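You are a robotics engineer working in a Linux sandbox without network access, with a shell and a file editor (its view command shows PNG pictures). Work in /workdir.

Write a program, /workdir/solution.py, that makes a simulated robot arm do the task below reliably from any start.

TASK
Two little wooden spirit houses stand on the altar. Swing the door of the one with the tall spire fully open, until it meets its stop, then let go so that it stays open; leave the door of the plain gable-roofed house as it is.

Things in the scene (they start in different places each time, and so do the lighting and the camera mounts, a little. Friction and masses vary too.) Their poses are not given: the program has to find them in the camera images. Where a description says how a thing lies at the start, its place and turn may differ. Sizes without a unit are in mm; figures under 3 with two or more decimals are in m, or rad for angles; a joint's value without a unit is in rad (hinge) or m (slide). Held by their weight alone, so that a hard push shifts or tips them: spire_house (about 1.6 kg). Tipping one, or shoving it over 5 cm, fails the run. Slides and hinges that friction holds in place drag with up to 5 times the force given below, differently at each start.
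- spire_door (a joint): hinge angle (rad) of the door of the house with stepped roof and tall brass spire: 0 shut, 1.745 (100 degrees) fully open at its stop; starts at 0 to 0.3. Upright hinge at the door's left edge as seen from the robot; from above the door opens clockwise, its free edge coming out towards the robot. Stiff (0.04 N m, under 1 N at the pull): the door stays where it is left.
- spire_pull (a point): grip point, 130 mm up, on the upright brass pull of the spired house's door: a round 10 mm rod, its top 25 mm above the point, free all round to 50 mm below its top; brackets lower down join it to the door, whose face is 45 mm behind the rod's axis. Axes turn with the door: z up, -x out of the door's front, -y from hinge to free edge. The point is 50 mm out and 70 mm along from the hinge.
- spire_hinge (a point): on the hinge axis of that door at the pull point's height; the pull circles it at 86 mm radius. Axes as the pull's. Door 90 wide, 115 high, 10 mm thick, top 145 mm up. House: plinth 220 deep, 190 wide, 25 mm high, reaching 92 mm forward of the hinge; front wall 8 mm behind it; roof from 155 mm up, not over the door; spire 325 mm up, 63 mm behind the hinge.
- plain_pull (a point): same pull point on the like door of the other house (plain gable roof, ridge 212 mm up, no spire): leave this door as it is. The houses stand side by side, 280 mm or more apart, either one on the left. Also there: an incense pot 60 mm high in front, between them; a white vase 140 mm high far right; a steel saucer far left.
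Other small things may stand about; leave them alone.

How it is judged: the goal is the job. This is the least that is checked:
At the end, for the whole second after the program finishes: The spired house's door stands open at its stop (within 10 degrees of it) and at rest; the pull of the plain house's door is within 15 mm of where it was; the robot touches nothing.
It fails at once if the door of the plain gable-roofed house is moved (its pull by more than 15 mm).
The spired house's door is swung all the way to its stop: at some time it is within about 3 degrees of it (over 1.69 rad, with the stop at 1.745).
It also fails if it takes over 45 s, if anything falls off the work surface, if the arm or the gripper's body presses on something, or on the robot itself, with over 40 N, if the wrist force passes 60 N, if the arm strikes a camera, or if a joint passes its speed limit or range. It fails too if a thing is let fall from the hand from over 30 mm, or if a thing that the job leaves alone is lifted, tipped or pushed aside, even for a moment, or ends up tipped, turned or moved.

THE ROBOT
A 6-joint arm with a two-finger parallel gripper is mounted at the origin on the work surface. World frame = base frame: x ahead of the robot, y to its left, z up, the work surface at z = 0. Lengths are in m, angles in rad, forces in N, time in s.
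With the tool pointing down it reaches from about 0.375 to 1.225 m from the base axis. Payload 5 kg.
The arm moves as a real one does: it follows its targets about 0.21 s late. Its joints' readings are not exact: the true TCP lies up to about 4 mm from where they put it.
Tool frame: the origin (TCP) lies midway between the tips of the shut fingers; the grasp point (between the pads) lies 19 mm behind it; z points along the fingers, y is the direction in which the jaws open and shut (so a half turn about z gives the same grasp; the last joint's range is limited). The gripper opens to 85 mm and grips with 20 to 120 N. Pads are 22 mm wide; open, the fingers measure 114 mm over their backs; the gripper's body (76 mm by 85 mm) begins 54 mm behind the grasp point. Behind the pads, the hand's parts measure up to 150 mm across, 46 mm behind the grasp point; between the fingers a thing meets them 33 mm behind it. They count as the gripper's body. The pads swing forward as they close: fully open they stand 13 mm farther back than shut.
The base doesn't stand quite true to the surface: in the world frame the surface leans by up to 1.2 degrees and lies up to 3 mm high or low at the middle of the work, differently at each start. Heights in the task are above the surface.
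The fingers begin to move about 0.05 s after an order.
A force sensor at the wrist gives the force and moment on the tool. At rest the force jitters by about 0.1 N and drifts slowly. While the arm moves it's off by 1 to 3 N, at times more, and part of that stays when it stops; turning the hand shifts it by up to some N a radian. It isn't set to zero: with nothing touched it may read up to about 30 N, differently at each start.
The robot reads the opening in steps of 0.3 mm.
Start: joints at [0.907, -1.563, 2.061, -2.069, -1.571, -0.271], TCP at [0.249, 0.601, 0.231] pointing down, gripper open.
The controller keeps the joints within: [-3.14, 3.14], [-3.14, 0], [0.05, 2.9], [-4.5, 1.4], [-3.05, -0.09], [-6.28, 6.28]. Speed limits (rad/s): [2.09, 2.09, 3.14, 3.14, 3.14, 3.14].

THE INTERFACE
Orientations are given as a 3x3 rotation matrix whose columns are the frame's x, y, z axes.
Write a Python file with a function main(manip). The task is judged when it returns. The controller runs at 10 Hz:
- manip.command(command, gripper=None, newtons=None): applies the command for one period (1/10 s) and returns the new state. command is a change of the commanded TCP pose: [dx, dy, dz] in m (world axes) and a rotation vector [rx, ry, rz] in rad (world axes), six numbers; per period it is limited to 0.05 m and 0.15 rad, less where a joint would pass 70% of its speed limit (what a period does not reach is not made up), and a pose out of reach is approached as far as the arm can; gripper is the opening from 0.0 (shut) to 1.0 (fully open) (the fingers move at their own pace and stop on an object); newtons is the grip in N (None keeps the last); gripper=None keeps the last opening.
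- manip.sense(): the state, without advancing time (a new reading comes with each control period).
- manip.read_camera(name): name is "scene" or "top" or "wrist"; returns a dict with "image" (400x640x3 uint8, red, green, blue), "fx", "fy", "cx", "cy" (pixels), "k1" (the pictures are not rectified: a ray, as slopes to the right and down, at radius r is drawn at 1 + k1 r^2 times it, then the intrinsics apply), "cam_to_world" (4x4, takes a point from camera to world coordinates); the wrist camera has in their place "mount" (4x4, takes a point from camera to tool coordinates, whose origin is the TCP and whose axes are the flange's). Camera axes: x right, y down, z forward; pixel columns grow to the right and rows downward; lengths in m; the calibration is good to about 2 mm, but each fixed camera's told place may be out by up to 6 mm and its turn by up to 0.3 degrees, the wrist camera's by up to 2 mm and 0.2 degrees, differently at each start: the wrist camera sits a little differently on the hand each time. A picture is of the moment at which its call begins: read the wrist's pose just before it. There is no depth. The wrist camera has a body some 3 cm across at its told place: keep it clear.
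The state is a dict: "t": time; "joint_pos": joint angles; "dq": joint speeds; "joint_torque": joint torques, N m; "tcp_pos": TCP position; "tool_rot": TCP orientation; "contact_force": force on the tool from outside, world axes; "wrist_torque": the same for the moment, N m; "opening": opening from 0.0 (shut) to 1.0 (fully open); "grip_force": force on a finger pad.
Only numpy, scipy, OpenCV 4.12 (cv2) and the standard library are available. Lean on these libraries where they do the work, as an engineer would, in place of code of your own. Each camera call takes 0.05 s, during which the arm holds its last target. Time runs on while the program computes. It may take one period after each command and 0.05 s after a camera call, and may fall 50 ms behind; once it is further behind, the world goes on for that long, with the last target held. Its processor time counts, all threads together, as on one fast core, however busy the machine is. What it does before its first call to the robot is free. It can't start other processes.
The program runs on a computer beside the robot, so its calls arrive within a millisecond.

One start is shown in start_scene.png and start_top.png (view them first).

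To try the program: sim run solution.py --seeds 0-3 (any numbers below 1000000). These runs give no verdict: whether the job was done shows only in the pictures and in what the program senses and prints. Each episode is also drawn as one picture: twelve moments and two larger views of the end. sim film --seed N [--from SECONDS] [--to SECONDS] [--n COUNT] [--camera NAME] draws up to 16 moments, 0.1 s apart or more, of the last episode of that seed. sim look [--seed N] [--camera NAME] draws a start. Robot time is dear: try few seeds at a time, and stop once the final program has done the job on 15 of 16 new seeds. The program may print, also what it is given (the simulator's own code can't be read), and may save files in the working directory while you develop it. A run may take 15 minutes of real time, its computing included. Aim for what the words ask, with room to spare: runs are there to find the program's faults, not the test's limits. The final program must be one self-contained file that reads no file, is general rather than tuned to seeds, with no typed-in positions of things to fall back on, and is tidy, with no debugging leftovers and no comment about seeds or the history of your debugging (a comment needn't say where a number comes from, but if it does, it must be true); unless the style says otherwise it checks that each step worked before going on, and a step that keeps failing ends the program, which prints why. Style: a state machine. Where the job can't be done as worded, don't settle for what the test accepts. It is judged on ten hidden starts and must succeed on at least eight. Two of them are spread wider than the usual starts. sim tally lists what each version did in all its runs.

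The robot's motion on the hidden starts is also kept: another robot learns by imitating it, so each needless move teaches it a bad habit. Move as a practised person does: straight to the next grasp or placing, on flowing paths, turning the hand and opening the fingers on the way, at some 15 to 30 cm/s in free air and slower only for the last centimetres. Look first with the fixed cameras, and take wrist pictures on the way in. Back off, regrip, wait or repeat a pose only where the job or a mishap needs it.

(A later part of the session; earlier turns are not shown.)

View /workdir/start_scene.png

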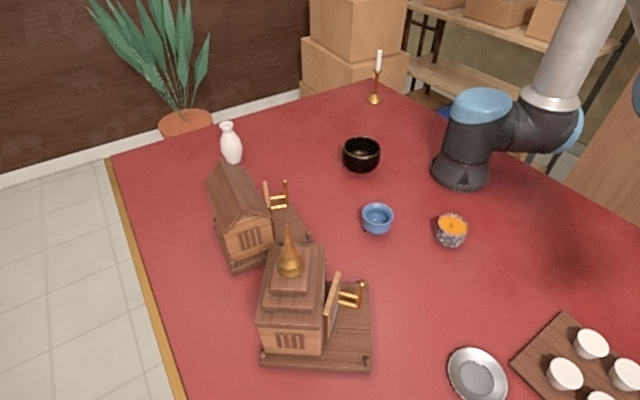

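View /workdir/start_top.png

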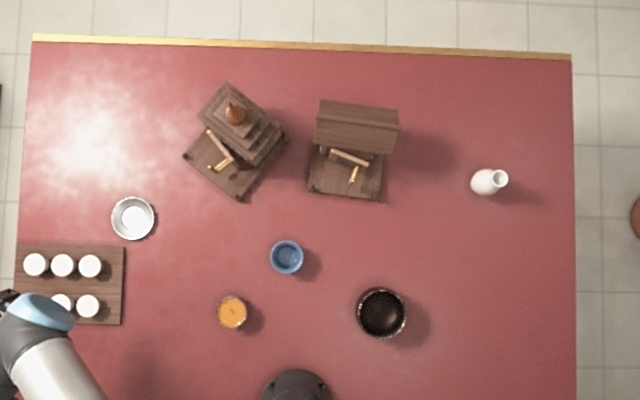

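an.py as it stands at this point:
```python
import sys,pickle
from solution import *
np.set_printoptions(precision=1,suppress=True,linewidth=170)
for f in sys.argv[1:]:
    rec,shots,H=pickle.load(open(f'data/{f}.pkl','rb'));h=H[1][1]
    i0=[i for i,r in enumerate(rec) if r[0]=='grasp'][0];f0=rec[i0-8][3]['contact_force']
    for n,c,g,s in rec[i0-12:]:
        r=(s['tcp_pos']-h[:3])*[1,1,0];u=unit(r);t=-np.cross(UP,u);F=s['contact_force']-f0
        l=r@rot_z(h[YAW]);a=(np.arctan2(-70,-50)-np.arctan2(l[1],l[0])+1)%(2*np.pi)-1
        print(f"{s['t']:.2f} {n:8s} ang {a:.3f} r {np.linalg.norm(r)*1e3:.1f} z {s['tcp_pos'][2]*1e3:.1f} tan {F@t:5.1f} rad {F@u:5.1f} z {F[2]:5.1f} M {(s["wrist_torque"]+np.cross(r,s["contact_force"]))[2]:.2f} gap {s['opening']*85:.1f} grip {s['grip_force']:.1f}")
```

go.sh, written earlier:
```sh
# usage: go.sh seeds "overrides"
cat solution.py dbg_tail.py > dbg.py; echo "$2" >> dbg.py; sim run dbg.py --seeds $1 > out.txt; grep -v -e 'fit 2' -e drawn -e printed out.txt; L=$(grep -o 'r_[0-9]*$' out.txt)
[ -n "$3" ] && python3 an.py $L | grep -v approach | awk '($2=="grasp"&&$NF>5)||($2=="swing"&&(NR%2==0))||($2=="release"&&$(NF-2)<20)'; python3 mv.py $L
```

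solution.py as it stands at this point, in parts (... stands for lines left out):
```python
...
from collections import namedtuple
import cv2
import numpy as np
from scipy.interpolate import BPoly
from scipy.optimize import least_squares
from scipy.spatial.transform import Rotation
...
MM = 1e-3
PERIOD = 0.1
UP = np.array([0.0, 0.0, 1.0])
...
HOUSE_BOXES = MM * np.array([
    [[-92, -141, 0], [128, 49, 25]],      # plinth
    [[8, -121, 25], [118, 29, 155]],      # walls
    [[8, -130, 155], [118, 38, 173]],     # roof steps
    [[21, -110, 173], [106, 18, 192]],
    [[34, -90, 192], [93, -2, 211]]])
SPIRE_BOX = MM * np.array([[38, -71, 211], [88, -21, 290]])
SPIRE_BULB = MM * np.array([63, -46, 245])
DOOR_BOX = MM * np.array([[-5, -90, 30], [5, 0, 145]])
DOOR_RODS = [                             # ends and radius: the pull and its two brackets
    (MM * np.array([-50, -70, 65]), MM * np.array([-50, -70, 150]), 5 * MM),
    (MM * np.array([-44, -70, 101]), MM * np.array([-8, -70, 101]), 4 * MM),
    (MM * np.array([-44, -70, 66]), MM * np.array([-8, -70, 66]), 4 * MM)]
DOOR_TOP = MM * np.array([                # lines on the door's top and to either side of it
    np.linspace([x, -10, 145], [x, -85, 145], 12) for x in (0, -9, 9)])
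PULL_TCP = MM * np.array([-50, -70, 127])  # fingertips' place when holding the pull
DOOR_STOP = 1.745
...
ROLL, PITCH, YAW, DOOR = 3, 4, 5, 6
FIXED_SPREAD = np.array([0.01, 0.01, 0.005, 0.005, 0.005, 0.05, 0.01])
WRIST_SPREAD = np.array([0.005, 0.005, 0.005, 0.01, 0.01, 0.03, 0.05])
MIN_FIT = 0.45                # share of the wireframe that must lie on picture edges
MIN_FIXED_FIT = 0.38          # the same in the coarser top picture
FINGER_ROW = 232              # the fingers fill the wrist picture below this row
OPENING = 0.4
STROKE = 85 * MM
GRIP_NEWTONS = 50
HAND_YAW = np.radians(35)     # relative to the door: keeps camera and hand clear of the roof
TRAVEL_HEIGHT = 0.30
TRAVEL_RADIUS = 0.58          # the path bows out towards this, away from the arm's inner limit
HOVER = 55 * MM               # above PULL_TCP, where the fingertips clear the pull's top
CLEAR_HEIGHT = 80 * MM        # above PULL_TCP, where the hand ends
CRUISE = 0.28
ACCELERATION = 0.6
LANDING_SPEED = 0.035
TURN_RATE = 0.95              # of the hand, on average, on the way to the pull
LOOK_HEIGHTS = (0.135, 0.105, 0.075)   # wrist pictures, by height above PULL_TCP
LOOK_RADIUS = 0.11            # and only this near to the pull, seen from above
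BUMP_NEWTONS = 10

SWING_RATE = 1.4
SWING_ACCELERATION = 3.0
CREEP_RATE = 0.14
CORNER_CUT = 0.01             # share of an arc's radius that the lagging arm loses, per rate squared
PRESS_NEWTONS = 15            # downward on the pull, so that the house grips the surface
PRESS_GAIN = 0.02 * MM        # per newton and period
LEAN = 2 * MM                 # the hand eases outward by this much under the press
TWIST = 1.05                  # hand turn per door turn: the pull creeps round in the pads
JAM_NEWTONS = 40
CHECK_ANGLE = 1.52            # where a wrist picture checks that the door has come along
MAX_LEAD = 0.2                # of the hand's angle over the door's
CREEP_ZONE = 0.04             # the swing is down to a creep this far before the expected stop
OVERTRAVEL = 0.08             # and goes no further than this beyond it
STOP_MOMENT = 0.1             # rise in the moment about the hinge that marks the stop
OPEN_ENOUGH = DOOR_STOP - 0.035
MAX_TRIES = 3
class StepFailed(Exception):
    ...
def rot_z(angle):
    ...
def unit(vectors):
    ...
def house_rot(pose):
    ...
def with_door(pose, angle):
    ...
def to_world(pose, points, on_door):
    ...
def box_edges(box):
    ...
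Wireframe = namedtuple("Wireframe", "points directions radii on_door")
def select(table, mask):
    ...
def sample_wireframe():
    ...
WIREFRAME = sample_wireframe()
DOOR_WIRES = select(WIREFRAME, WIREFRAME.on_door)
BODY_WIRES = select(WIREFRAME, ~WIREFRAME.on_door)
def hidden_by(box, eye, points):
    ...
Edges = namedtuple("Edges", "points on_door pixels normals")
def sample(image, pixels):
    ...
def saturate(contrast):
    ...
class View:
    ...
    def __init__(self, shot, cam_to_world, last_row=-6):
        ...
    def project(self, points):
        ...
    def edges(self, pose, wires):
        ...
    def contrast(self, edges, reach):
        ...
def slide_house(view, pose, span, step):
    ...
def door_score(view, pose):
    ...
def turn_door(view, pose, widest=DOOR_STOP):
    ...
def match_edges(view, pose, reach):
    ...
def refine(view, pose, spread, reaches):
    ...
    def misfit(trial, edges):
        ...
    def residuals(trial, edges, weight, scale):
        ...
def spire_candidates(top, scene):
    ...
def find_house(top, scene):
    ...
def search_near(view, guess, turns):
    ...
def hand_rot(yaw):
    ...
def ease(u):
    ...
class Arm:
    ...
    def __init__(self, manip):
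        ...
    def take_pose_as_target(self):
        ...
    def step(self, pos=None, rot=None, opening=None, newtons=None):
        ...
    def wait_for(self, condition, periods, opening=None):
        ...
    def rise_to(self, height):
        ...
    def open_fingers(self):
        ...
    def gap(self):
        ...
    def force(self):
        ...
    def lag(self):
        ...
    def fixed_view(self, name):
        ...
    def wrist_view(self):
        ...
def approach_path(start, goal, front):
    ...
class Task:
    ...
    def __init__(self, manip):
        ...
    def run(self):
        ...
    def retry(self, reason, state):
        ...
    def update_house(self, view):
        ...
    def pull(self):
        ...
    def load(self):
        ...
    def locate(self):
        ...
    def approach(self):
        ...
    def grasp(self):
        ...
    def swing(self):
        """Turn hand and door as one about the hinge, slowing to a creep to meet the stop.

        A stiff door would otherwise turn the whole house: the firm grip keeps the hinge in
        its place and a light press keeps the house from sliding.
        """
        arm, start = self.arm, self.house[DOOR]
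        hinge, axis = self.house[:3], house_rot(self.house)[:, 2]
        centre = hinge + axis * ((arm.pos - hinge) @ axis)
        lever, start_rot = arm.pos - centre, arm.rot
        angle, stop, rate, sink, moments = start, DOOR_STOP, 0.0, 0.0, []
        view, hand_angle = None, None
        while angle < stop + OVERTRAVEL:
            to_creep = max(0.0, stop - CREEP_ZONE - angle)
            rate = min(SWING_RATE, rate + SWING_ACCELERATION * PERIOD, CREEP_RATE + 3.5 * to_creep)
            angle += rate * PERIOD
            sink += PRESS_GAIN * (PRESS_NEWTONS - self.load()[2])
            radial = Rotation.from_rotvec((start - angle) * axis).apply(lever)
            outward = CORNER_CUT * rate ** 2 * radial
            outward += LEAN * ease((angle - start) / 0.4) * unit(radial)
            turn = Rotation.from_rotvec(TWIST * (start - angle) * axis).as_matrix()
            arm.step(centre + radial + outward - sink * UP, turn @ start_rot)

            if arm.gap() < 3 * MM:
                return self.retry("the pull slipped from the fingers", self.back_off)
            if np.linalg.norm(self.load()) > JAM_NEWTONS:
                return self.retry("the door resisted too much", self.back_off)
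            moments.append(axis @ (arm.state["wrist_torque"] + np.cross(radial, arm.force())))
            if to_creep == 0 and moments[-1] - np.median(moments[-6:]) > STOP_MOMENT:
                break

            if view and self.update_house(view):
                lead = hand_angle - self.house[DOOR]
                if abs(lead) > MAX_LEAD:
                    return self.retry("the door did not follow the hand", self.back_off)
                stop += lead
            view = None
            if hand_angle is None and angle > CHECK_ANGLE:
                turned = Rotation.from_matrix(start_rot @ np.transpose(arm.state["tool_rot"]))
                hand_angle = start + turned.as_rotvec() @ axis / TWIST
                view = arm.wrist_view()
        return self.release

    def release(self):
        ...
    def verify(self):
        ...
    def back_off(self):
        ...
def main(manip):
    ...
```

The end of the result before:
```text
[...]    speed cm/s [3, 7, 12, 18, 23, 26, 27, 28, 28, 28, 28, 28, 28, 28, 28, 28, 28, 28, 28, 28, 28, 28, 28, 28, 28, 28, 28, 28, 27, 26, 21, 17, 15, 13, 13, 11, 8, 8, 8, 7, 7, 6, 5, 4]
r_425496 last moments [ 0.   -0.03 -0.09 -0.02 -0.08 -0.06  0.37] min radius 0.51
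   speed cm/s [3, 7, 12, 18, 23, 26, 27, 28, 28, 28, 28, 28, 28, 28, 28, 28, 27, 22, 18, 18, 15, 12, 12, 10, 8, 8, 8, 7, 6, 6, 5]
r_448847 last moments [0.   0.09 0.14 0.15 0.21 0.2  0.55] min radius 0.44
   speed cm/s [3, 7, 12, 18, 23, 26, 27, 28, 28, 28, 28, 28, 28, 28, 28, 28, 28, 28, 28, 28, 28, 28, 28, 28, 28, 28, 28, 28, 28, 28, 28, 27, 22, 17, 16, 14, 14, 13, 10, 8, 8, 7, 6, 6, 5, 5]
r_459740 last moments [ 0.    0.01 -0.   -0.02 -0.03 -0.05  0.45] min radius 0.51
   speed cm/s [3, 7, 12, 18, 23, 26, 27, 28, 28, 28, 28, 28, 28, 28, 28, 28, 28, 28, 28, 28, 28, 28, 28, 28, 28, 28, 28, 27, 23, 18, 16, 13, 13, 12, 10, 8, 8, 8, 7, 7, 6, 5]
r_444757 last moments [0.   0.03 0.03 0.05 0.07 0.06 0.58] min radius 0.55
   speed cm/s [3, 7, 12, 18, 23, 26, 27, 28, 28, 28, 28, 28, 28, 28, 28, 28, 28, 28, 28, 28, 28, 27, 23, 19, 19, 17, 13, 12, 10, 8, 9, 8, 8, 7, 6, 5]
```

```bash
cd /workdir; python3 an.py r_444757 r_459740 r_441346 | grep -v -e approach -e release | cut -c1-100
```

View /workdir/pics/z.png

```text
4.22 grasp    ang 0.008 r 87.1 z 133.8 tan  -0.1 rad   0.1 z  -0.5 M -0.11 gap 28.1 grip 0.0
4.33 grasp    ang 0.008 r 87.1 z 131.1 tan   1.0 rad  -0.6 z   0.6 M -0.21 gap 13.3 grip 0.7
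4.42 grasp    ang 0.003 r 87.0 z 130.5 tan   8.2 rad   3.3 z  20.6 M -0.83 gap 8.1 grip 50.2
4.53 swing    ang 0.001 r 87.0 z 130.5 tan   7.9 rad   3.6 z  23.2 M -0.76 gap 8.1 grip 50.5
4.62 swing    ang 0.008 r 87.0 z 130.6 tan  -1.3 rad   1.2 z  15.6 M 0.08 gap 8.1 grip 49.8
4.72 swing    ang 0.042 r 87.1 z 130.6 tan  -1.3 rad   0.6 z  15.4 M 0.08 gap 8.1 grip 49.8
4.83 swing    ang 0.103 r 87.2 z 130.7 tan  -1.6 rad  -2.4 z  15.9 M 0.14 gap 8.1 grip 49.7
4.92 swing    ang 0.194 r 87.5 z 130.7 tan  -2.0 rad  -7.2 z  14.9 M 0.19 gap 8.1 grip 49.4
5.03 swing    ang 0.308 r 87.6 z 130.9 tan  -1.1 rad  -8.8 z  13.8 M 0.16 gap 8.1 grip 49.4
5.12 swing    ang 0.436 r 87.6 z 131.1 tan  -1.5 rad  -5.8 z  16.9 M 0.23 gap 8.1 grip 49.6
5.22 swing    ang 0.570 r 87.5 z 131.3 tan  -1.8 rad   1.9 z  23.4 M 0.30 gap 8.1 grip 50.2
5.33 swing    ang 0.707 r 87.4 z 131.5 tan  -1.0 rad   8.8 z  29.4 M 0.27 gap 8.1 grip 50.9
5.42 swing    ang 0.848 r 87.3 z 131.7 tan  -1.1 rad  10.9 z  33.2 M 0.31 gap 8.1 grip 51.1
5.53 swing    ang 0.991 r 87.0 z 131.9 tan  -1.2 rad  11.2 z  33.3 M 0.38 gap 8.1 grip 50.9
5.62 swing    ang 1.134 r 86.9 z 132.2 tan  -1.5 rad   9.1 z  30.5 M 0.42 gap 8.1 grip 50.5
5.72 swing    ang 1.276 r 86.9 z 132.5 tan  -0.9 rad   8.0 z  25.2 M 0.39 gap 8.1 grip 50.0
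5.88 swing    ang 1.449 r 87.0 z 132.8 tan   0.0 rad   0.4 z  15.8 M 0.34 gap 8.1 grip 49.0
5.97 swing    ang 1.528 r 86.9 z 132.9 tan   0.0 rad  -1.0 z  13.3 M 0.34 gap 8.1 grip 48.9
6.08 swing    ang 1.591 r 86.9 z 133.0 tan  -0.2 rad  -0.3 z  13.4 M 0.38 gap 8.1 grip 48.9
6.17 swing    ang 1.638 r 86.8 z 133.0 tan  -0.1 rad   1.2 z  14.2 M 0.37 gap 8.1 grip 49.0
6.28 swing    ang 1.672 r 86.8 z 133.0 tan  -0.2 rad   0.8 z  14.7 M 0.39 gap 8.1 grip 49.0
6.38 swing    ang 1.696 r 86.8 z 133.0 tan  -0.5 rad   1.2 z  14.8 M 0.42 gap 8.1 grip 49.1
6.47 swing    ang 1.715 r 86.8 z 133.0 tan  -0.2 rad   1.1 z  14.9 M 0.41 gap 8.1 grip 49.1
6.58 swing    ang 1.730 r 86.7 z 133.0 tan  -5.9 rad   1.6 z  16.5 M 0.93 gap 8.1 grip 49.4
4.82 grasp    ang 0.181 r 87.7 z 135.5 tan   0.9 rad   0.1 z  -0.3 M -0.16 gap 28.1 grip 0.0
4.92 grasp    ang 0.181 r 87.7 z 133.3 tan   1.2 rad  -0.1 z  -0.3 M -0.19 gap 13.3 grip 0.0
5.02 grasp    ang 0.175 r 87.8 z 132.9 tan   2.1 rad  -3.1 z  11.6 M -0.25 gap 7.8 grip 49.5
5.12 swing    ang 0.174 r 87.8 z 132.8 tan   1.4 rad  -4.0 z  13.5 M -0.16 gap 7.8 grip 49.7
5.22 swing    ang 0.184 r 87.8 z 132.8 tan   0.3 rad  -5.0 z  14.2 M -0.08 gap 7.8 grip 49.8
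5.32 swing    ang 0.217 r 88.0 z 132.8 tan   0.8 rad  -7.1 z  15.3 M -0.09 gap 7.8 grip 49.9
5.42 swing    ang 0.277 r 88.3 z 132.8 tan   0.5 rad  -7.8 z  16.1 M -0.03 gap 7.8 grip 50.0
5.52 swing    ang 0.365 r 88.9 z 132.8 tan   0.9 rad  -7.3 z  16.0 M -0.04 gap 7.8 grip 50.0
5.62 swing    ang 0.477 r 89.4 z 132.8 tan  -0.6 rad  -7.2 z  16.1 M 0.12 gap 7.8 grip 50.0
5.72 swing    ang 0.602 r 89.6 z 132.9 tan   0.6 rad  -4.7 z  17.4 M 0.07 gap 7.8 grip 50.1
5.82 swing    ang 0.733 r 89.7 z 133.1 tan   0.5 rad  -1.5 z  19.3 M 0.12 gap 7.8 grip 50.2
5.92 swing    ang 0.867 r 89.6 z 133.2 tan  -0.1 rad   5.3 z  22.1 M 0.21 gap 7.8 grip 50.5
6.02 swing    ang 1.003 r 89.6 z 133.4 tan  -0.7 rad  11.7 z  27.0 M 0.34 gap 7.8 grip 51.0
6.12 swing    ang 1.140 r 89.3 z 133.6 tan  -0.3 rad  12.8 z  29.4 M 0.36 gap 7.8 grip 51.2
6.22 swing    ang 1.278 r 88.9 z 133.9 tan  -0.1 rad  12.4 z  31.1 M 0.35 gap 7.8 grip 51.3
6.37 swing    ang 1.446 r 88.6 z 134.2 tan  -1.2 rad  11.2 z  30.3 M 0.48 gap 7.8 grip 51.2
6.47 swing    ang 1.522 r 88.6 z 134.4 tan  -1.2 rad  12.3 z  28.9 M 0.51 gap 7.8 grip 51.1
6.57 swing    ang 1.587 r 88.5 z 134.6 tan  -1.5 rad  11.9 z  27.3 M 0.52 gap 7.8 grip 50.9
6.67 swing    ang 1.639 r 88.4 z 134.7 tan  -1.2 rad  10.1 z  23.5 M 0.51 gap 7.8 grip 50.5
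6.77 swing    ang 1.677 r 88.4 z 134.9 tan  -1.2 rad   7.5 z  18.4 M 0.49 gap 7.8 grip 50.0
6.87 swing    ang 1.704 r 88.4 z 135.0 tan  -1.0 rad   5.0 z  14.8 M 0.47 gap 7.8 grip 49.6
6.97 swing    ang 1.724 r 88.4 z 135.0 tan  -1.0 rad   3.6 z  12.0 M 0.46 gap 7.8 grip 49.3
7.07 swing    ang 1.740 r 88.5 z 135.1 tan  -6.6 rad   2.4 z  10.7 M 0.96 gap 7.8 grip 49.2
4.95 grasp    ang 0.167 r 85.6 z 131.5 tan  -0.5 rad   0.5 z  -0.4 M 0.17 gap 28.1 grip 0.0
5.05 grasp    ang 0.168 r 85.5 z 129.0 tan  -0.0 rad   0.2 z  -0.5 M 0.12 gap 13.3 grip 0.0
5.15 grasp    ang 0.160 r 85.7 z 128.5 tan   1.1 rad   0.8 z  13.5 M 0.05 gap 7.8 grip 49.8
5.25 swing    ang 0.157 r 85.8 z 128.4 tan   0.5 rad   0.2 z  15.9 M 0.10 gap 7.8 grip 50.1
5.35 swing    ang 0.168 r 85.9 z 128.4 tan  -1.3 rad  -0.1 z  15.5 M 0.29 gap 7.8 grip 50.1
5.45 swing    ang 0.202 r 85.9 z 128.4 tan  -1.4 rad  -2.3 z  16.9 M 0.31 gap 7.8 grip 50.1
5.55 swing    ang 0.264 r 86.0 z 128.5 tan  -1.1 rad  -7.1 z  16.3 M 0.32 gap 7.8 grip 50.2
5.65 swing    ang 0.356 r 86.3 z 128.5 tan  -1.2 rad  -8.8 z  16.0 M 0.37 gap 7.8 grip 50.0
5.75 swing    ang 0.471 r 86.7 z 128.7 tan  -1.2 rad  -9.0 z  14.9 M 0.40 gap 7.8 grip 50.0
5.85 swing    ang 0.601 r 86.7 z 128.8 tan  -0.1 rad  -8.9 z  16.1 M 0.35 gap 7.8 grip 49.9
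5.95 swing    ang 0.738 r 86.6 z 128.9 tan   1.0 rad  -5.7 z  16.1 M 0.28 gap 7.8 grip 50.0
6.05 swing    ang 0.878 r 86.5 z 129.0 tan   0.8 rad  -2.3 z  19.4 M 0.32 gap 7.8 grip 50.2
6.15 swing    ang 1.017 r 86.3 z 129.2 tan   2.4 rad   2.8 z  23.2 M 0.21 gap 7.8 grip 50.6
6.25 swing    ang 1.160 r 86.2 z 129.2 tan   2.6 rad   6.9 z  28.0 M 0.21 gap 7.8 grip 51.0
6.35 swing    ang 1.302 r 86.2 z 129.2 tan   4.4 rad   8.9 z  29.7 M 0.05 gap 7.8 grip 51.2
6.50 swing    ang 1.472 r 86.2 z 129.3 tan   3.8 rad   5.9 z  24.3 M 0.11 gap 7.8 grip 50.7
6.60 swing    ang 1.549 r 86.3 z 129.3 tan   4.1 rad   3.6 z  20.2 M 0.12 gap 7.8 grip 50.2
6.70 swing    ang 1.611 r 86.3 z 129.4 tan   4.0 rad   1.3 z  17.2 M 0.12 gap 7.8 grip 49.9
6.80 swing    ang 1.658 r 86.3 z 129.4 tan   3.9 rad  -0.5 z  13.6 M 0.13 gap 7.8 grip 49.5
6.90 swing    ang 1.691 r 86.4 z 129.4 tan   4.4 rad  -1.3 z  11.7 M 0.11 gap 7.8 grip 49.3
7.00 swing    ang 1.714 r 86.4 z 129.4 tan   4.6 rad  -1.8 z  10.3 M 0.09 gap 7.8 grip 49.2
7.10 swing    ang 1.732 r 86.4 z 129.4 tan   4.9 rad  -1.7 z  11.0 M 0.07 gap 7.8 grip 49.2
7.20 swing    ang 1.746 r 86.3 z 129.4 tan   0.2 rad  -1.0 z  11.9 M 0.49 gap 7.8 grip 49.4
```

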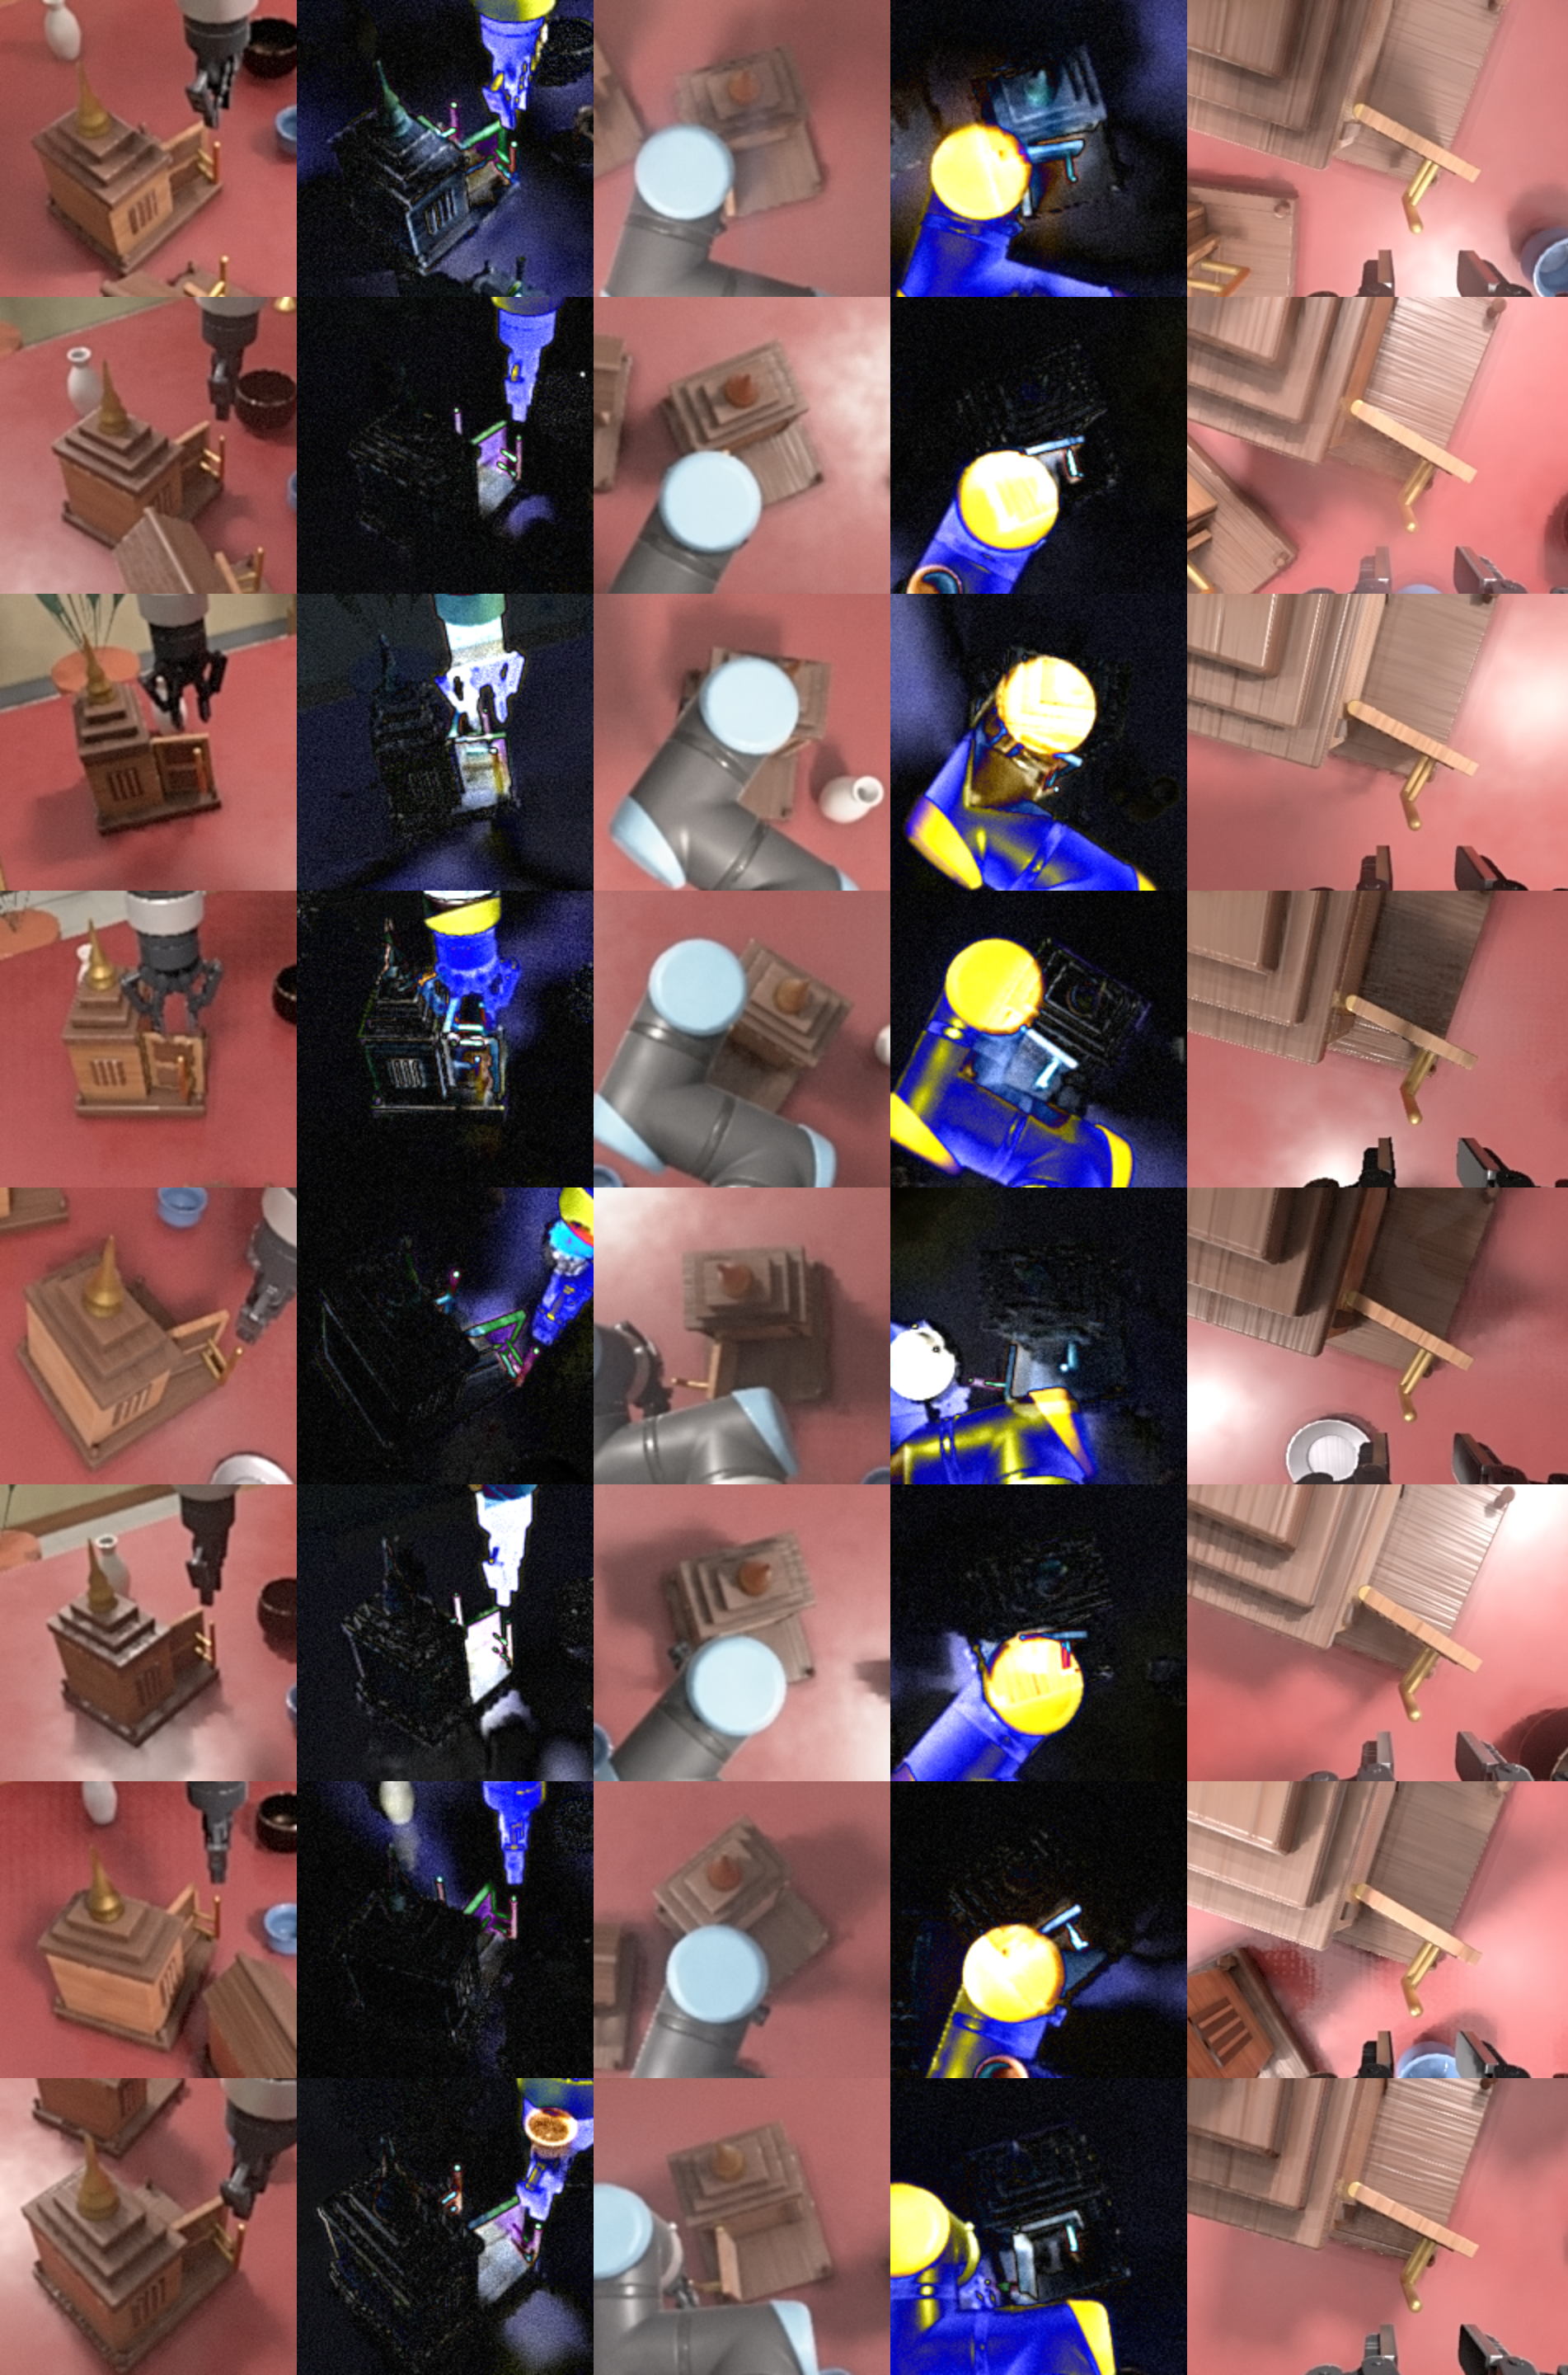

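```bash
cd /workdir; python3 - <<'E'
s=open('solution.py').read()
s=s.replace("ease((angle - start) / 0.4)","ease((angle - start) / LEAN_ANGLE)").replace("PRESS_NEWTONS = 15","PRESS_NEWTONS = 12").replace("TWIST = 1.05","LEAN_ANGLE = 1.1              # over this much of the swing\nTWIST = 1.05").replace("JAM_NEWTONS = 40","JAM_NEWTONS = 42")
open('solution.py','w').write(s)
E
bash go.sh 3,11,306,307 "" | grep -e seed -e peaks -e stands -e Trying -e moved -e moments
```

```text
seed 3: ran (9.77 s, 0.22 s of it while the program computed)
  peaks (forces smoothed over 0.04 s; joint_speed as a share of its limit): {'wrist_N': 23.61, 'joint_speed': 0.54}
       fit [ 0.5774 -0.0948  0.0032 -0.0035 -0.0066 -0.2161  1.7467] 0.68 [ 0.531  -0.0214  0.1296]The door stands open at 100 degrees.
seed 11: ran (8.5 s, 0.25 s of it while the program computed)
  peaks (forces smoothed over 0.04 s; joint_speed as a share of its limit): {'wrist_N': 16.36, 'joint_speed': 0.54}
       fit [ 0.51    0.3177 -0.0021 -0.0063 -0.0017  0.0995  1.7496] 0.68 [0.444  0.3739 0.1245]The door stands open at 100 degrees.
seed 306: ran (9.77 s, 0.23 s of it while the program computed)
  peaks (forces smoothed over 0.04 s; joint_speed as a share of its limit): {'wrist_N': 30.74, 'joint_speed': 0.51}
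       fit [ 0.6175 -0.0244  0.0064  0.0046 -0.0022  0.6836  1.7455] 0.75 [ 0.5318 -0.0154  0.1333]The door stands open at 100 degrees.
seed 307: ran (9.19 s, 0.24 s of it while the program computed)
  peaks (forces smoothed over 0.04 s; joint_speed as a share of its limit): {'wrist_N': 28.77, 'joint_speed': 0.53}
       fit [0.6576 0.1599 0.0045 0.0002 0.0001 0.281  1.7486] 0.72 [0.5828 0.2024 0.1316]The door stands open at 100 degrees.
r_413241 house moved mm,mm,deg [ 0.4 -0.2 -0.1]
r_411137 house moved mm,mm,deg [ 3.3 -1.3 -1.3]
r_459740 house moved mm,mm,deg [ 0.7  0.8 -0.7]
r_444757 house moved mm,mm,deg [ 0.8 -0.4  0.2]
r_413241 last moments [ 0.   -0.01 -0.04  0.01  0.02  0.01  0.2 ] min radius 0.45
r_411137 last moments [ 0.    0.01 -0.01  0.07  0.09  0.1   0.4 ] min radius 0.50
r_459740 last moments [ 0.   -0.01 -0.03 -0.04 -0.06 -0.01  0.32] min radius 0.51
r_444757 last moments [0.   0.03 0.03 0.05 0.07 0.06 0.44] min radius 0.55
```

```bash
cd /workdir; bash go.sh 303 "
_g=Task.grasp;_s=Task.swing;N=[0,0]
def grasp(self):
    N[0]+=1
    if N[0]==1:
        self.house=self.house+[-.022,0,0,0,0,0,0]
        for _ in range(3): self.arm.step(self.pull())
    return _g(self)
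def swing(self):
    global OVERTRAVEL
    N[1]+=1;OVERTRAVEL=-.3 if N[1]==1 else .08
    return _s(self)
Task.grasp=grasp;Task.swing=swing" | grep -v '^ *fit [^a-z]*$' | grep -v speed\ cm
```

```text
seed 303: ran (17.45 s, 0.4 s of it while the program computed)
  peaks (forces smoothed over 0.04 s; joint_speed as a share of its limit): {'wrist_N': 18.92, 'joint_speed': 0.54}
    
       fit [ 0.6089 -0.1669 -0.0003 -0.0012 -0.0001 -0.5565  0.1202] 0.74 [ 0.5261 -0.19    0.1267]  locate end t=0.30
       fit [ 0.6063 -0.1706  0.0008  0.0009 -0.0068 -0.5548  0.0904] 0.66 [ 0.5234 -0.1966  0.1273]  approach end t=4.95Trying again: the fingers did not close on the pull.
      grasp end t=6.35
       fit [ 0.6068 -0.1701  0.001   0.0008 -0.0075 -0.5551  0.0936] 0.7 [ 0.5237 -0.1957  0.1274]  back_off end t=7.88
       fit [ 0.6069 -0.1704  0.0006 -0.0015 -0.0102 -0.5537  0.0906] 0.73 [ 0.5236 -0.1961  0.1268]  approach end t=9.22  grasp end t=9.53  swing end t=10.72  release end t=11.82
       fit [ 0.6047 -0.1685  0.0026 -0.0059  0.0014 -0.5615  1.2921] 0.81 [ 0.5516 -0.1002  0.1293]Trying again: the door is short of its stop.
      verify end t=11.94
       fit [ 0.6055 -0.1689 -0.     -0.0037  0.0013 -0.5668  1.2823] 0.81 [ 0.5521 -0.1011  0.1268]  approach end t=13.29  grasp end t=13.59
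       fit [ 0.6056 -0.1692  0.0013 -0.0036  0.0022 -0.5762  1.3735] 0.81 [ 0.5594 -0.0964  0.1281]  swing end t=14.84  release end t=15.94
       fit [ 0.6049 -0.1683  0.0032 -0.0095  0.0033 -0.5604  1.7483] 0.79 [ 0.5872 -0.083   0.1295]The door stands open at 100 degrees.
      verify end t=16.05log r_447757
1 run
r_447757 house moved mm,mm,deg [ 2.1 -0.9 -0.7]
r_447757 last moments [0.   0.02 0.07 0.11 0.14 0.17 0.32] min radius 0.46
```

```bash
cd /workdir; python3 -m pyflakes solution.py 2>&1 | head; awk 'length>104{print FNR}' solution.py; sim run solution.py --seeds 1000-1007 | grep -v printed
```

```text
seed 1000: ran (10.19 s, 0.24 s of it while the program computed)
  peaks (forces smoothed over 0.04 s; joint_speed as a share of its limit): {'wrist_N': 16.79, 'joint_speed': 0.52}
    The door stands open at 101 degrees.
seed 1001: ran (9.39 s, 0.24 s of it while the program computed)
  peaks (forces smoothed over 0.04 s; joint_speed as a share of its limit): {'wrist_N': 20.58, 'joint_speed': 0.54}
    The door stands open at 100 degrees.
seed 1002: ran (9.98 s, 0.23 s of it while the program computed)
  peaks (forces smoothed over 0.04 s; joint_speed as a share of its limit): {'wrist_N': 21.39, 'joint_speed': 0.55}
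    The door stands open at 100 degrees.
seed 1003: ran (8.31 s, 0.26 s of it while the program computed)
  peaks (forces smoothed over 0.04 s; joint_speed as a share of its limit): {'wrist_N': 24.33, 'joint_speed': 0.54}
    The door stands open at 100 degrees.
seed 1004: ran (8.78 s, 0.23 s of it while the program computed)
  peaks (forces smoothed over 0.04 s; joint_speed as a share of its limit): {'wrist_N': 17.67, 'joint_speed': 0.52}
    The door stands open at 100 degrees.
seed 1005: ran (8.59 s, 0.24 s of it while the program computed)
  peaks (forces smoothed over 0.04 s; joint_speed as a share of its limit): {'wrist_N': 23.36, 'joint_speed': 0.53}
    The door stands open at 100 degrees.
seed 1006: ran (9.9 s, 0.25 s of it while the program computed)
  peaks (forces smoothed over 0.04 s; joint_speed as a share of its limit): {'wrist_N': 20.26, 'joint_speed': 0.53}
    The door stands open at 100 degrees.
seed 1007: ran (9.99 s, 0.24 s of it while the program computed)
  peaks (forces smoothed over 0.04 s; joint_speed as a share of its limit): {'wrist_N': 13.79, 'joint_speed': 0.53}
    The door stands open at 101 degrees.
seed 1000 drawn, picture: /workdir/pics/film_67_1000.png
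seed 1001 drawn, picture: /workdir/pics/film_67_1001.png
seed 1002 drawn, picture: /workdir/pics/film_67_1002.png
seed 1003 drawn, picture: /workdir/pics/film_67_1003.png
seed 1004 drawn, picture: /workdir/pics/film_67_1004.png
seed 1005 drawn, picture: /workdir/pics/film_67_1005.png
seed 1006 drawn, picture: /workdir/pics/film_67_1006.png
seed 1007 drawn, picture: /workdir/pics/film_67_1007.png
8 run
```

```bash
cd /workdir; sim run solution.py --seeds 1008-1015 | grep -v -e printed -e drawn; python3 - <<'E'
import cv2,glob,numpy as np
F=[sorted(glob.glob(f'pics/film_*_{s}.png'))[-1] for s in range(1000,1016)]
T=[]
for f in F:
    im=cv2.imread(f);T.append(np.hstack([im[:225,:300],im[450:675,900:1200],cv2.resize(im[675:,:600],(300,225))]))
cv2.imwrite('pics/z.png',np.vstack([np.hstack(T[i:i+2]) for i in range(0,16,2)]))
E
sim tally solution.py | tail -8
```

View /workdir/pics/z.png

```text
seed 1008: ran (9.99 s, 0.24 s of it while the program computed)
  peaks (forces smoothed over 0.04 s; joint_speed as a share of its limit): {'wrist_N': 17.92, 'joint_speed': 0.53}
    The door stands open at 100 degrees.
seed 1009: ran (8.79 s, 0.24 s of it while the program computed)
  peaks (forces smoothed over 0.04 s; joint_speed as a share of its limit): {'wrist_N': 23.64, 'joint_speed': 0.54}
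    The door stands open at 101 degrees.
seed 1010: ran (10.0 s, 0.25 s of it while the program computed)
  peaks (forces smoothed over 0.04 s; joint_speed as a share of its limit): {'wrist_N': 18.66, 'joint_speed': 0.53}
    The door stands open at 100 degrees.
seed 1011: ran (9.79 s, 0.24 s of it while the program computed)
  peaks (forces smoothed over 0.04 s; joint_speed as a share of its limit): {'wrist_N': 27.05, 'joint_speed': 0.56}
    The door stands open at 101 degrees.
seed 1012: ran (8.27 s, 0.23 s of it while the program computed)
  peaks (forces smoothed over 0.04 s; joint_speed as a share of its limit): {'wrist_N': 15.75, 'joint_speed': 0.53}
    The door stands open at 101 degrees.
seed 1013: ran (8.99 s, 0.24 s of it while the program computed)
  peaks (forces smoothed over 0.04 s; joint_speed as a share of its limit): {'wrist_N': 16.2, 'joint_speed': 0.52}
    The door stands open at 99 degrees.
seed 1014: ran (10.2 s, 0.25 s of it while the program computed)
  peaks (forces smoothed over 0.04 s; joint_speed as a share of its limit): {'wrist_N': 18.22, 'joint_speed': 0.54}
    The door stands open at 100 degrees.
seed 1015: ran (10.27 s, 0.23 s of it while the program computed)
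  peaks (forces smoothed over 0.04 s; joint_speed as a share of its limit): {'wrist_N': 23.36, 'joint_speed': 0.53}
    The door stands open at 100 degrees.
8 run
version 9, dbg.py: 2 runs, on seeds 3,11; peak wrist force 24 N, highest fall 0 mm, largest shift of a thing to be left alone 0 mm
version 10, dbg.py: 2 runs, on seeds 3,11; peak wrist force 18 N, highest fall 0 mm, largest shift of a thing to be left alone 0 mm
version 11, dbg.py: 4 runs, on seeds 100-103; peak wrist force 24 N, highest fall 0 mm, largest shift of a thing to be left alone 0 mm
version 12, dbg.py: 6 runs, on seeds 200-205; peak wrist force 26 N, highest fall 0 mm, largest shift of a thing to be left alone 0 mm
version 13, dbg.py: 8 runs, on seeds 300-307; peak wrist force 36 N, highest fall 0 mm, largest shift of a thing to be left alone 0 mm
version 14, dbg.py: 4 runs, on seeds 3,11,306-307; peak wrist force 31 N, highest fall 0 mm, largest shift of a thing to be left alone 0 mm
version 15, dbg.py: 1 runs, on seeds 303; peak wrist force 19 N, highest fall 0 mm, largest shift of a thing to be left alone 0 mm
version 16, solution.py as it stands: 16 runs, on seeds 1000-1015; peak wrist force 27 N, highest fall 0 mm, largest shift of a thing to be left alone 0 mm
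```

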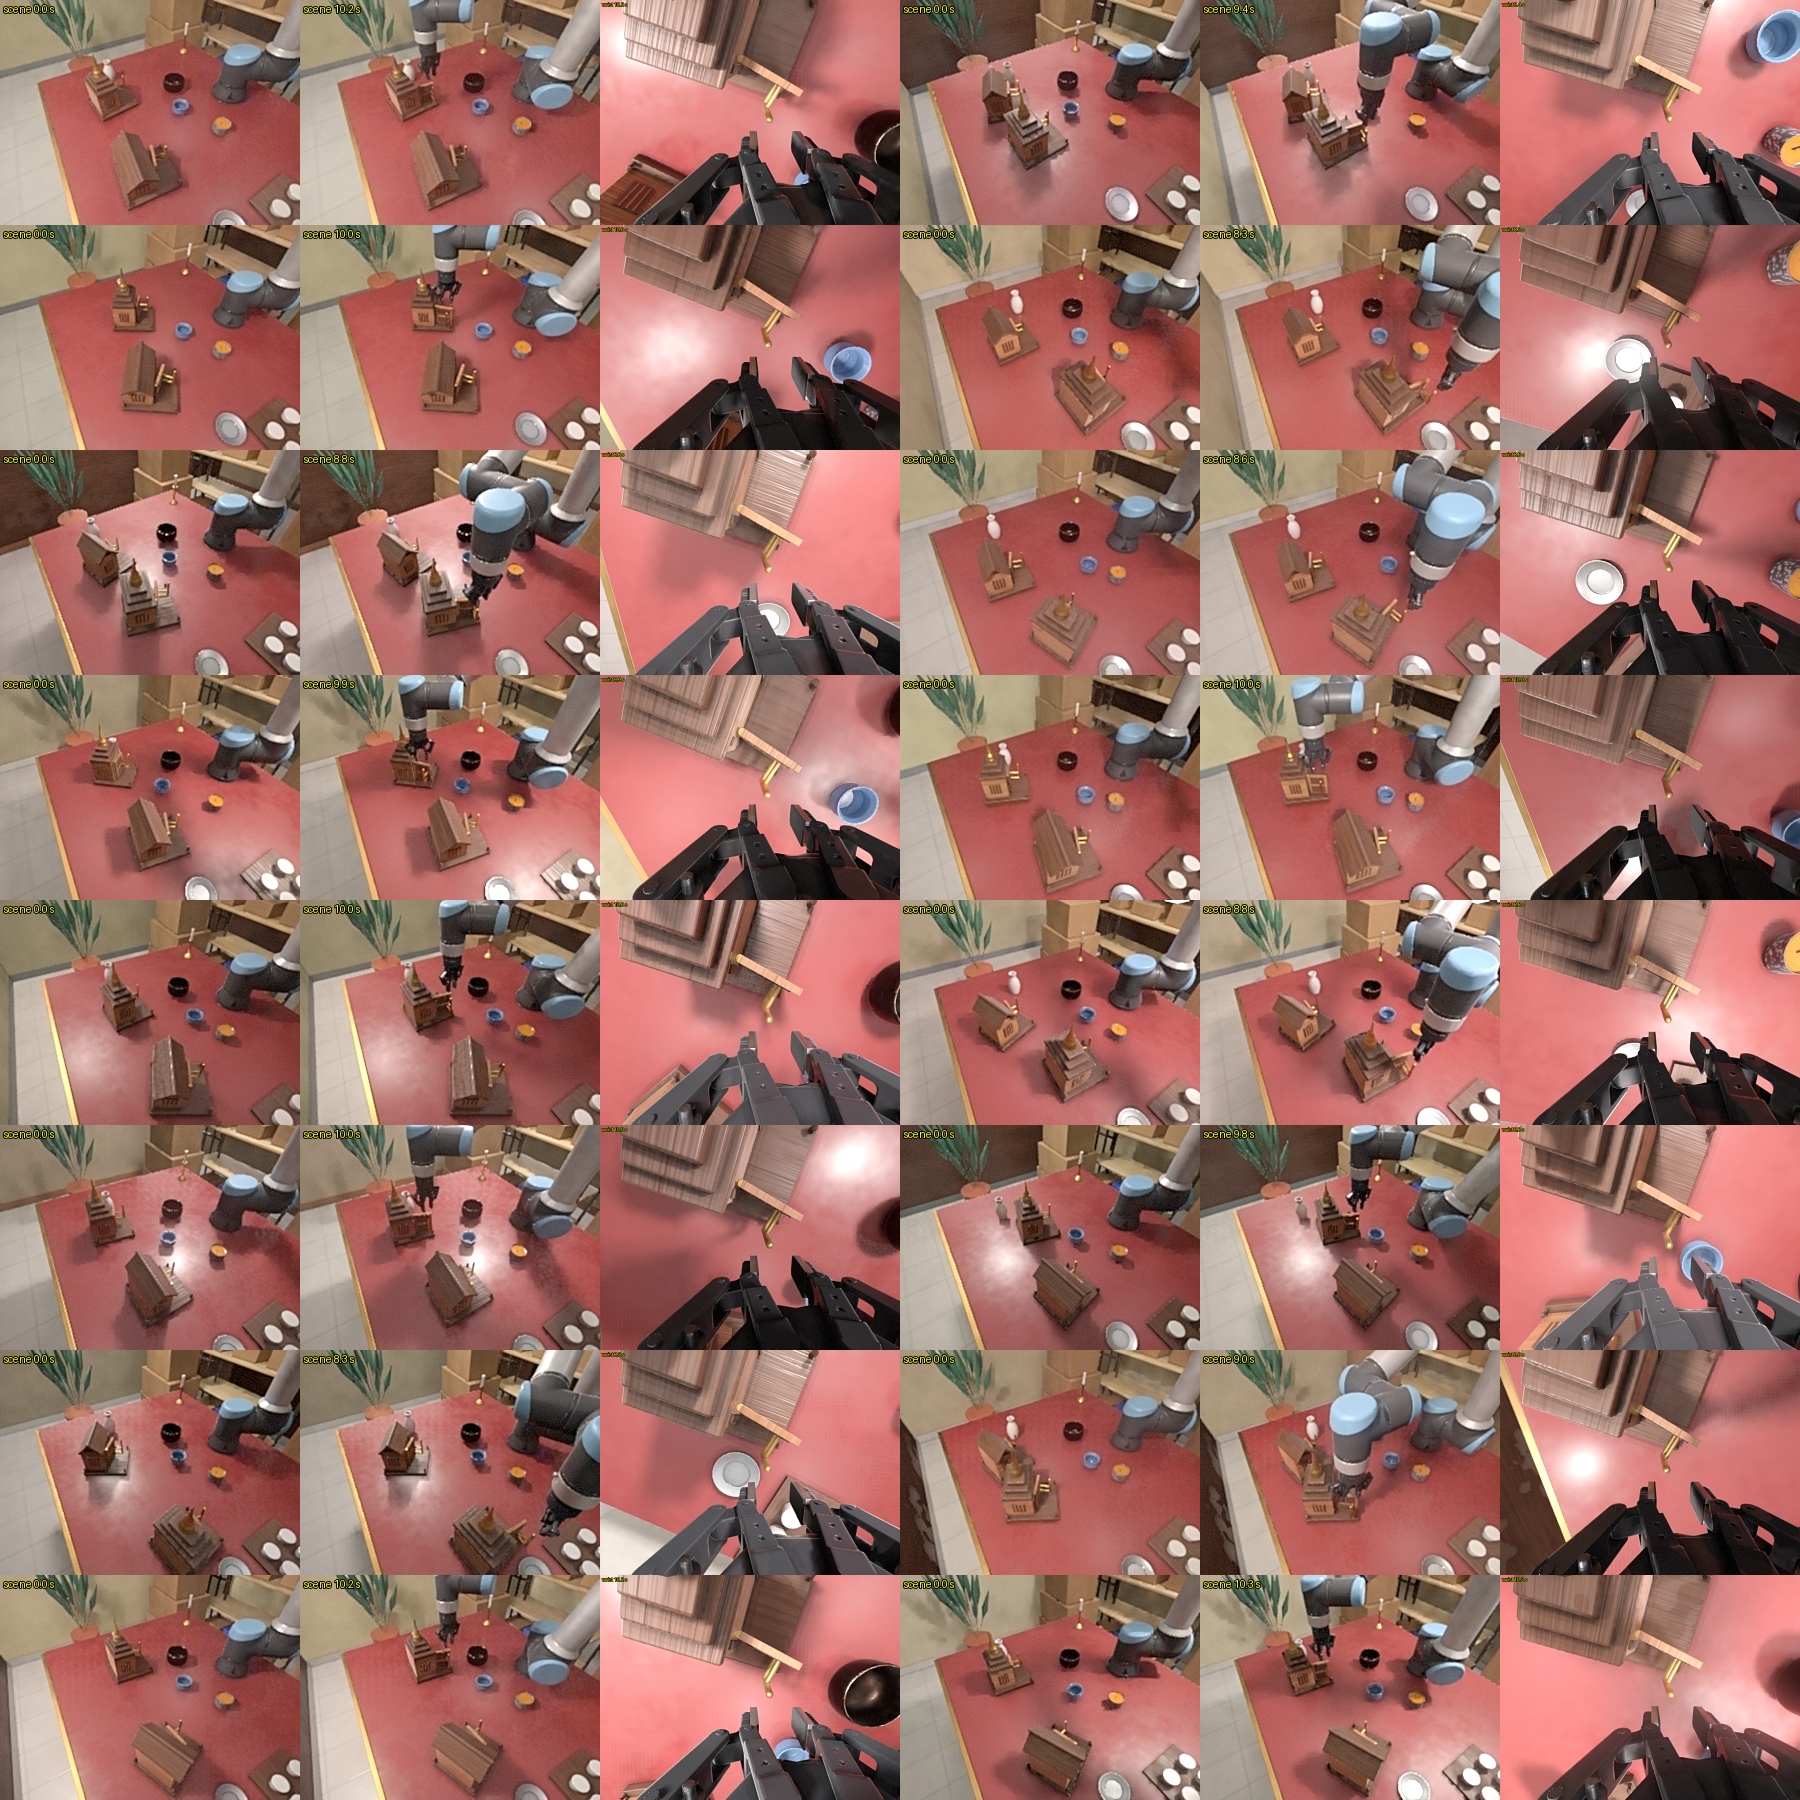

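```bash
cd /workdir; sim tally | head -10; grep -n -i -e seed -e debug -e 'print(' -e 'open(' solution.py
```

```text
versions 1-4: 20 runs
version 5, dbg.py: 4 runs, on seeds 3,5,8,11; peak wrist force 4 N, highest fall 0 mm, largest shift of a thing to be left alone 37 mm
version 6, dbg.py: 4 runs, on seeds 3,5,8,11; peak wrist force 21 N, highest fall 0 mm, largest shift of a thing to be left alone 0 mm
version 7, dbg.py: 2 runs, on seeds 3,11; peak wrist force 20 N, highest fall 0 mm, largest shift of a thing to be left alone 0 mm
version 8, dbg.py: 2 runs, on seeds 3,11; peak wrist force 19 N, highest fall 0 mm, largest shift of a thing to be left alone 0 mm
version 9, dbg.py: 2 runs, on seeds 3,11; peak wrist force 24 N, highest fall 0 mm, largest shift of a thing to be left alone 0 mm
version 10, dbg.py: 2 runs, on seeds 3,11; peak wrist force 18 N, highest fall 0 mm, largest shift of a thing to be left alone 0 mm
version 11, dbg.py: 4 runs, on seeds 100-103; peak wrist force 24 N, highest fall 0 mm, largest shift of a thing to be left alone 0 mm
version 12, dbg.py: 6 runs, on seeds 200-205; peak wrist force 26 N, highest fall 0 mm, largest shift of a thing to be left alone 0 mm
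version 13, dbg.py: 8 runs, on seeds 300-307; peak wrist force 36 N, highest fall 0 mm, largest shift of a thing to be left alone 0 mm
420:        print(f"Trying again: {reason}.")
544:        print(f"The door stands open at {np.degrees(self.house[DOOR]):.0f} degrees.")
564:        print(f"Stopped: {failure}.")
```

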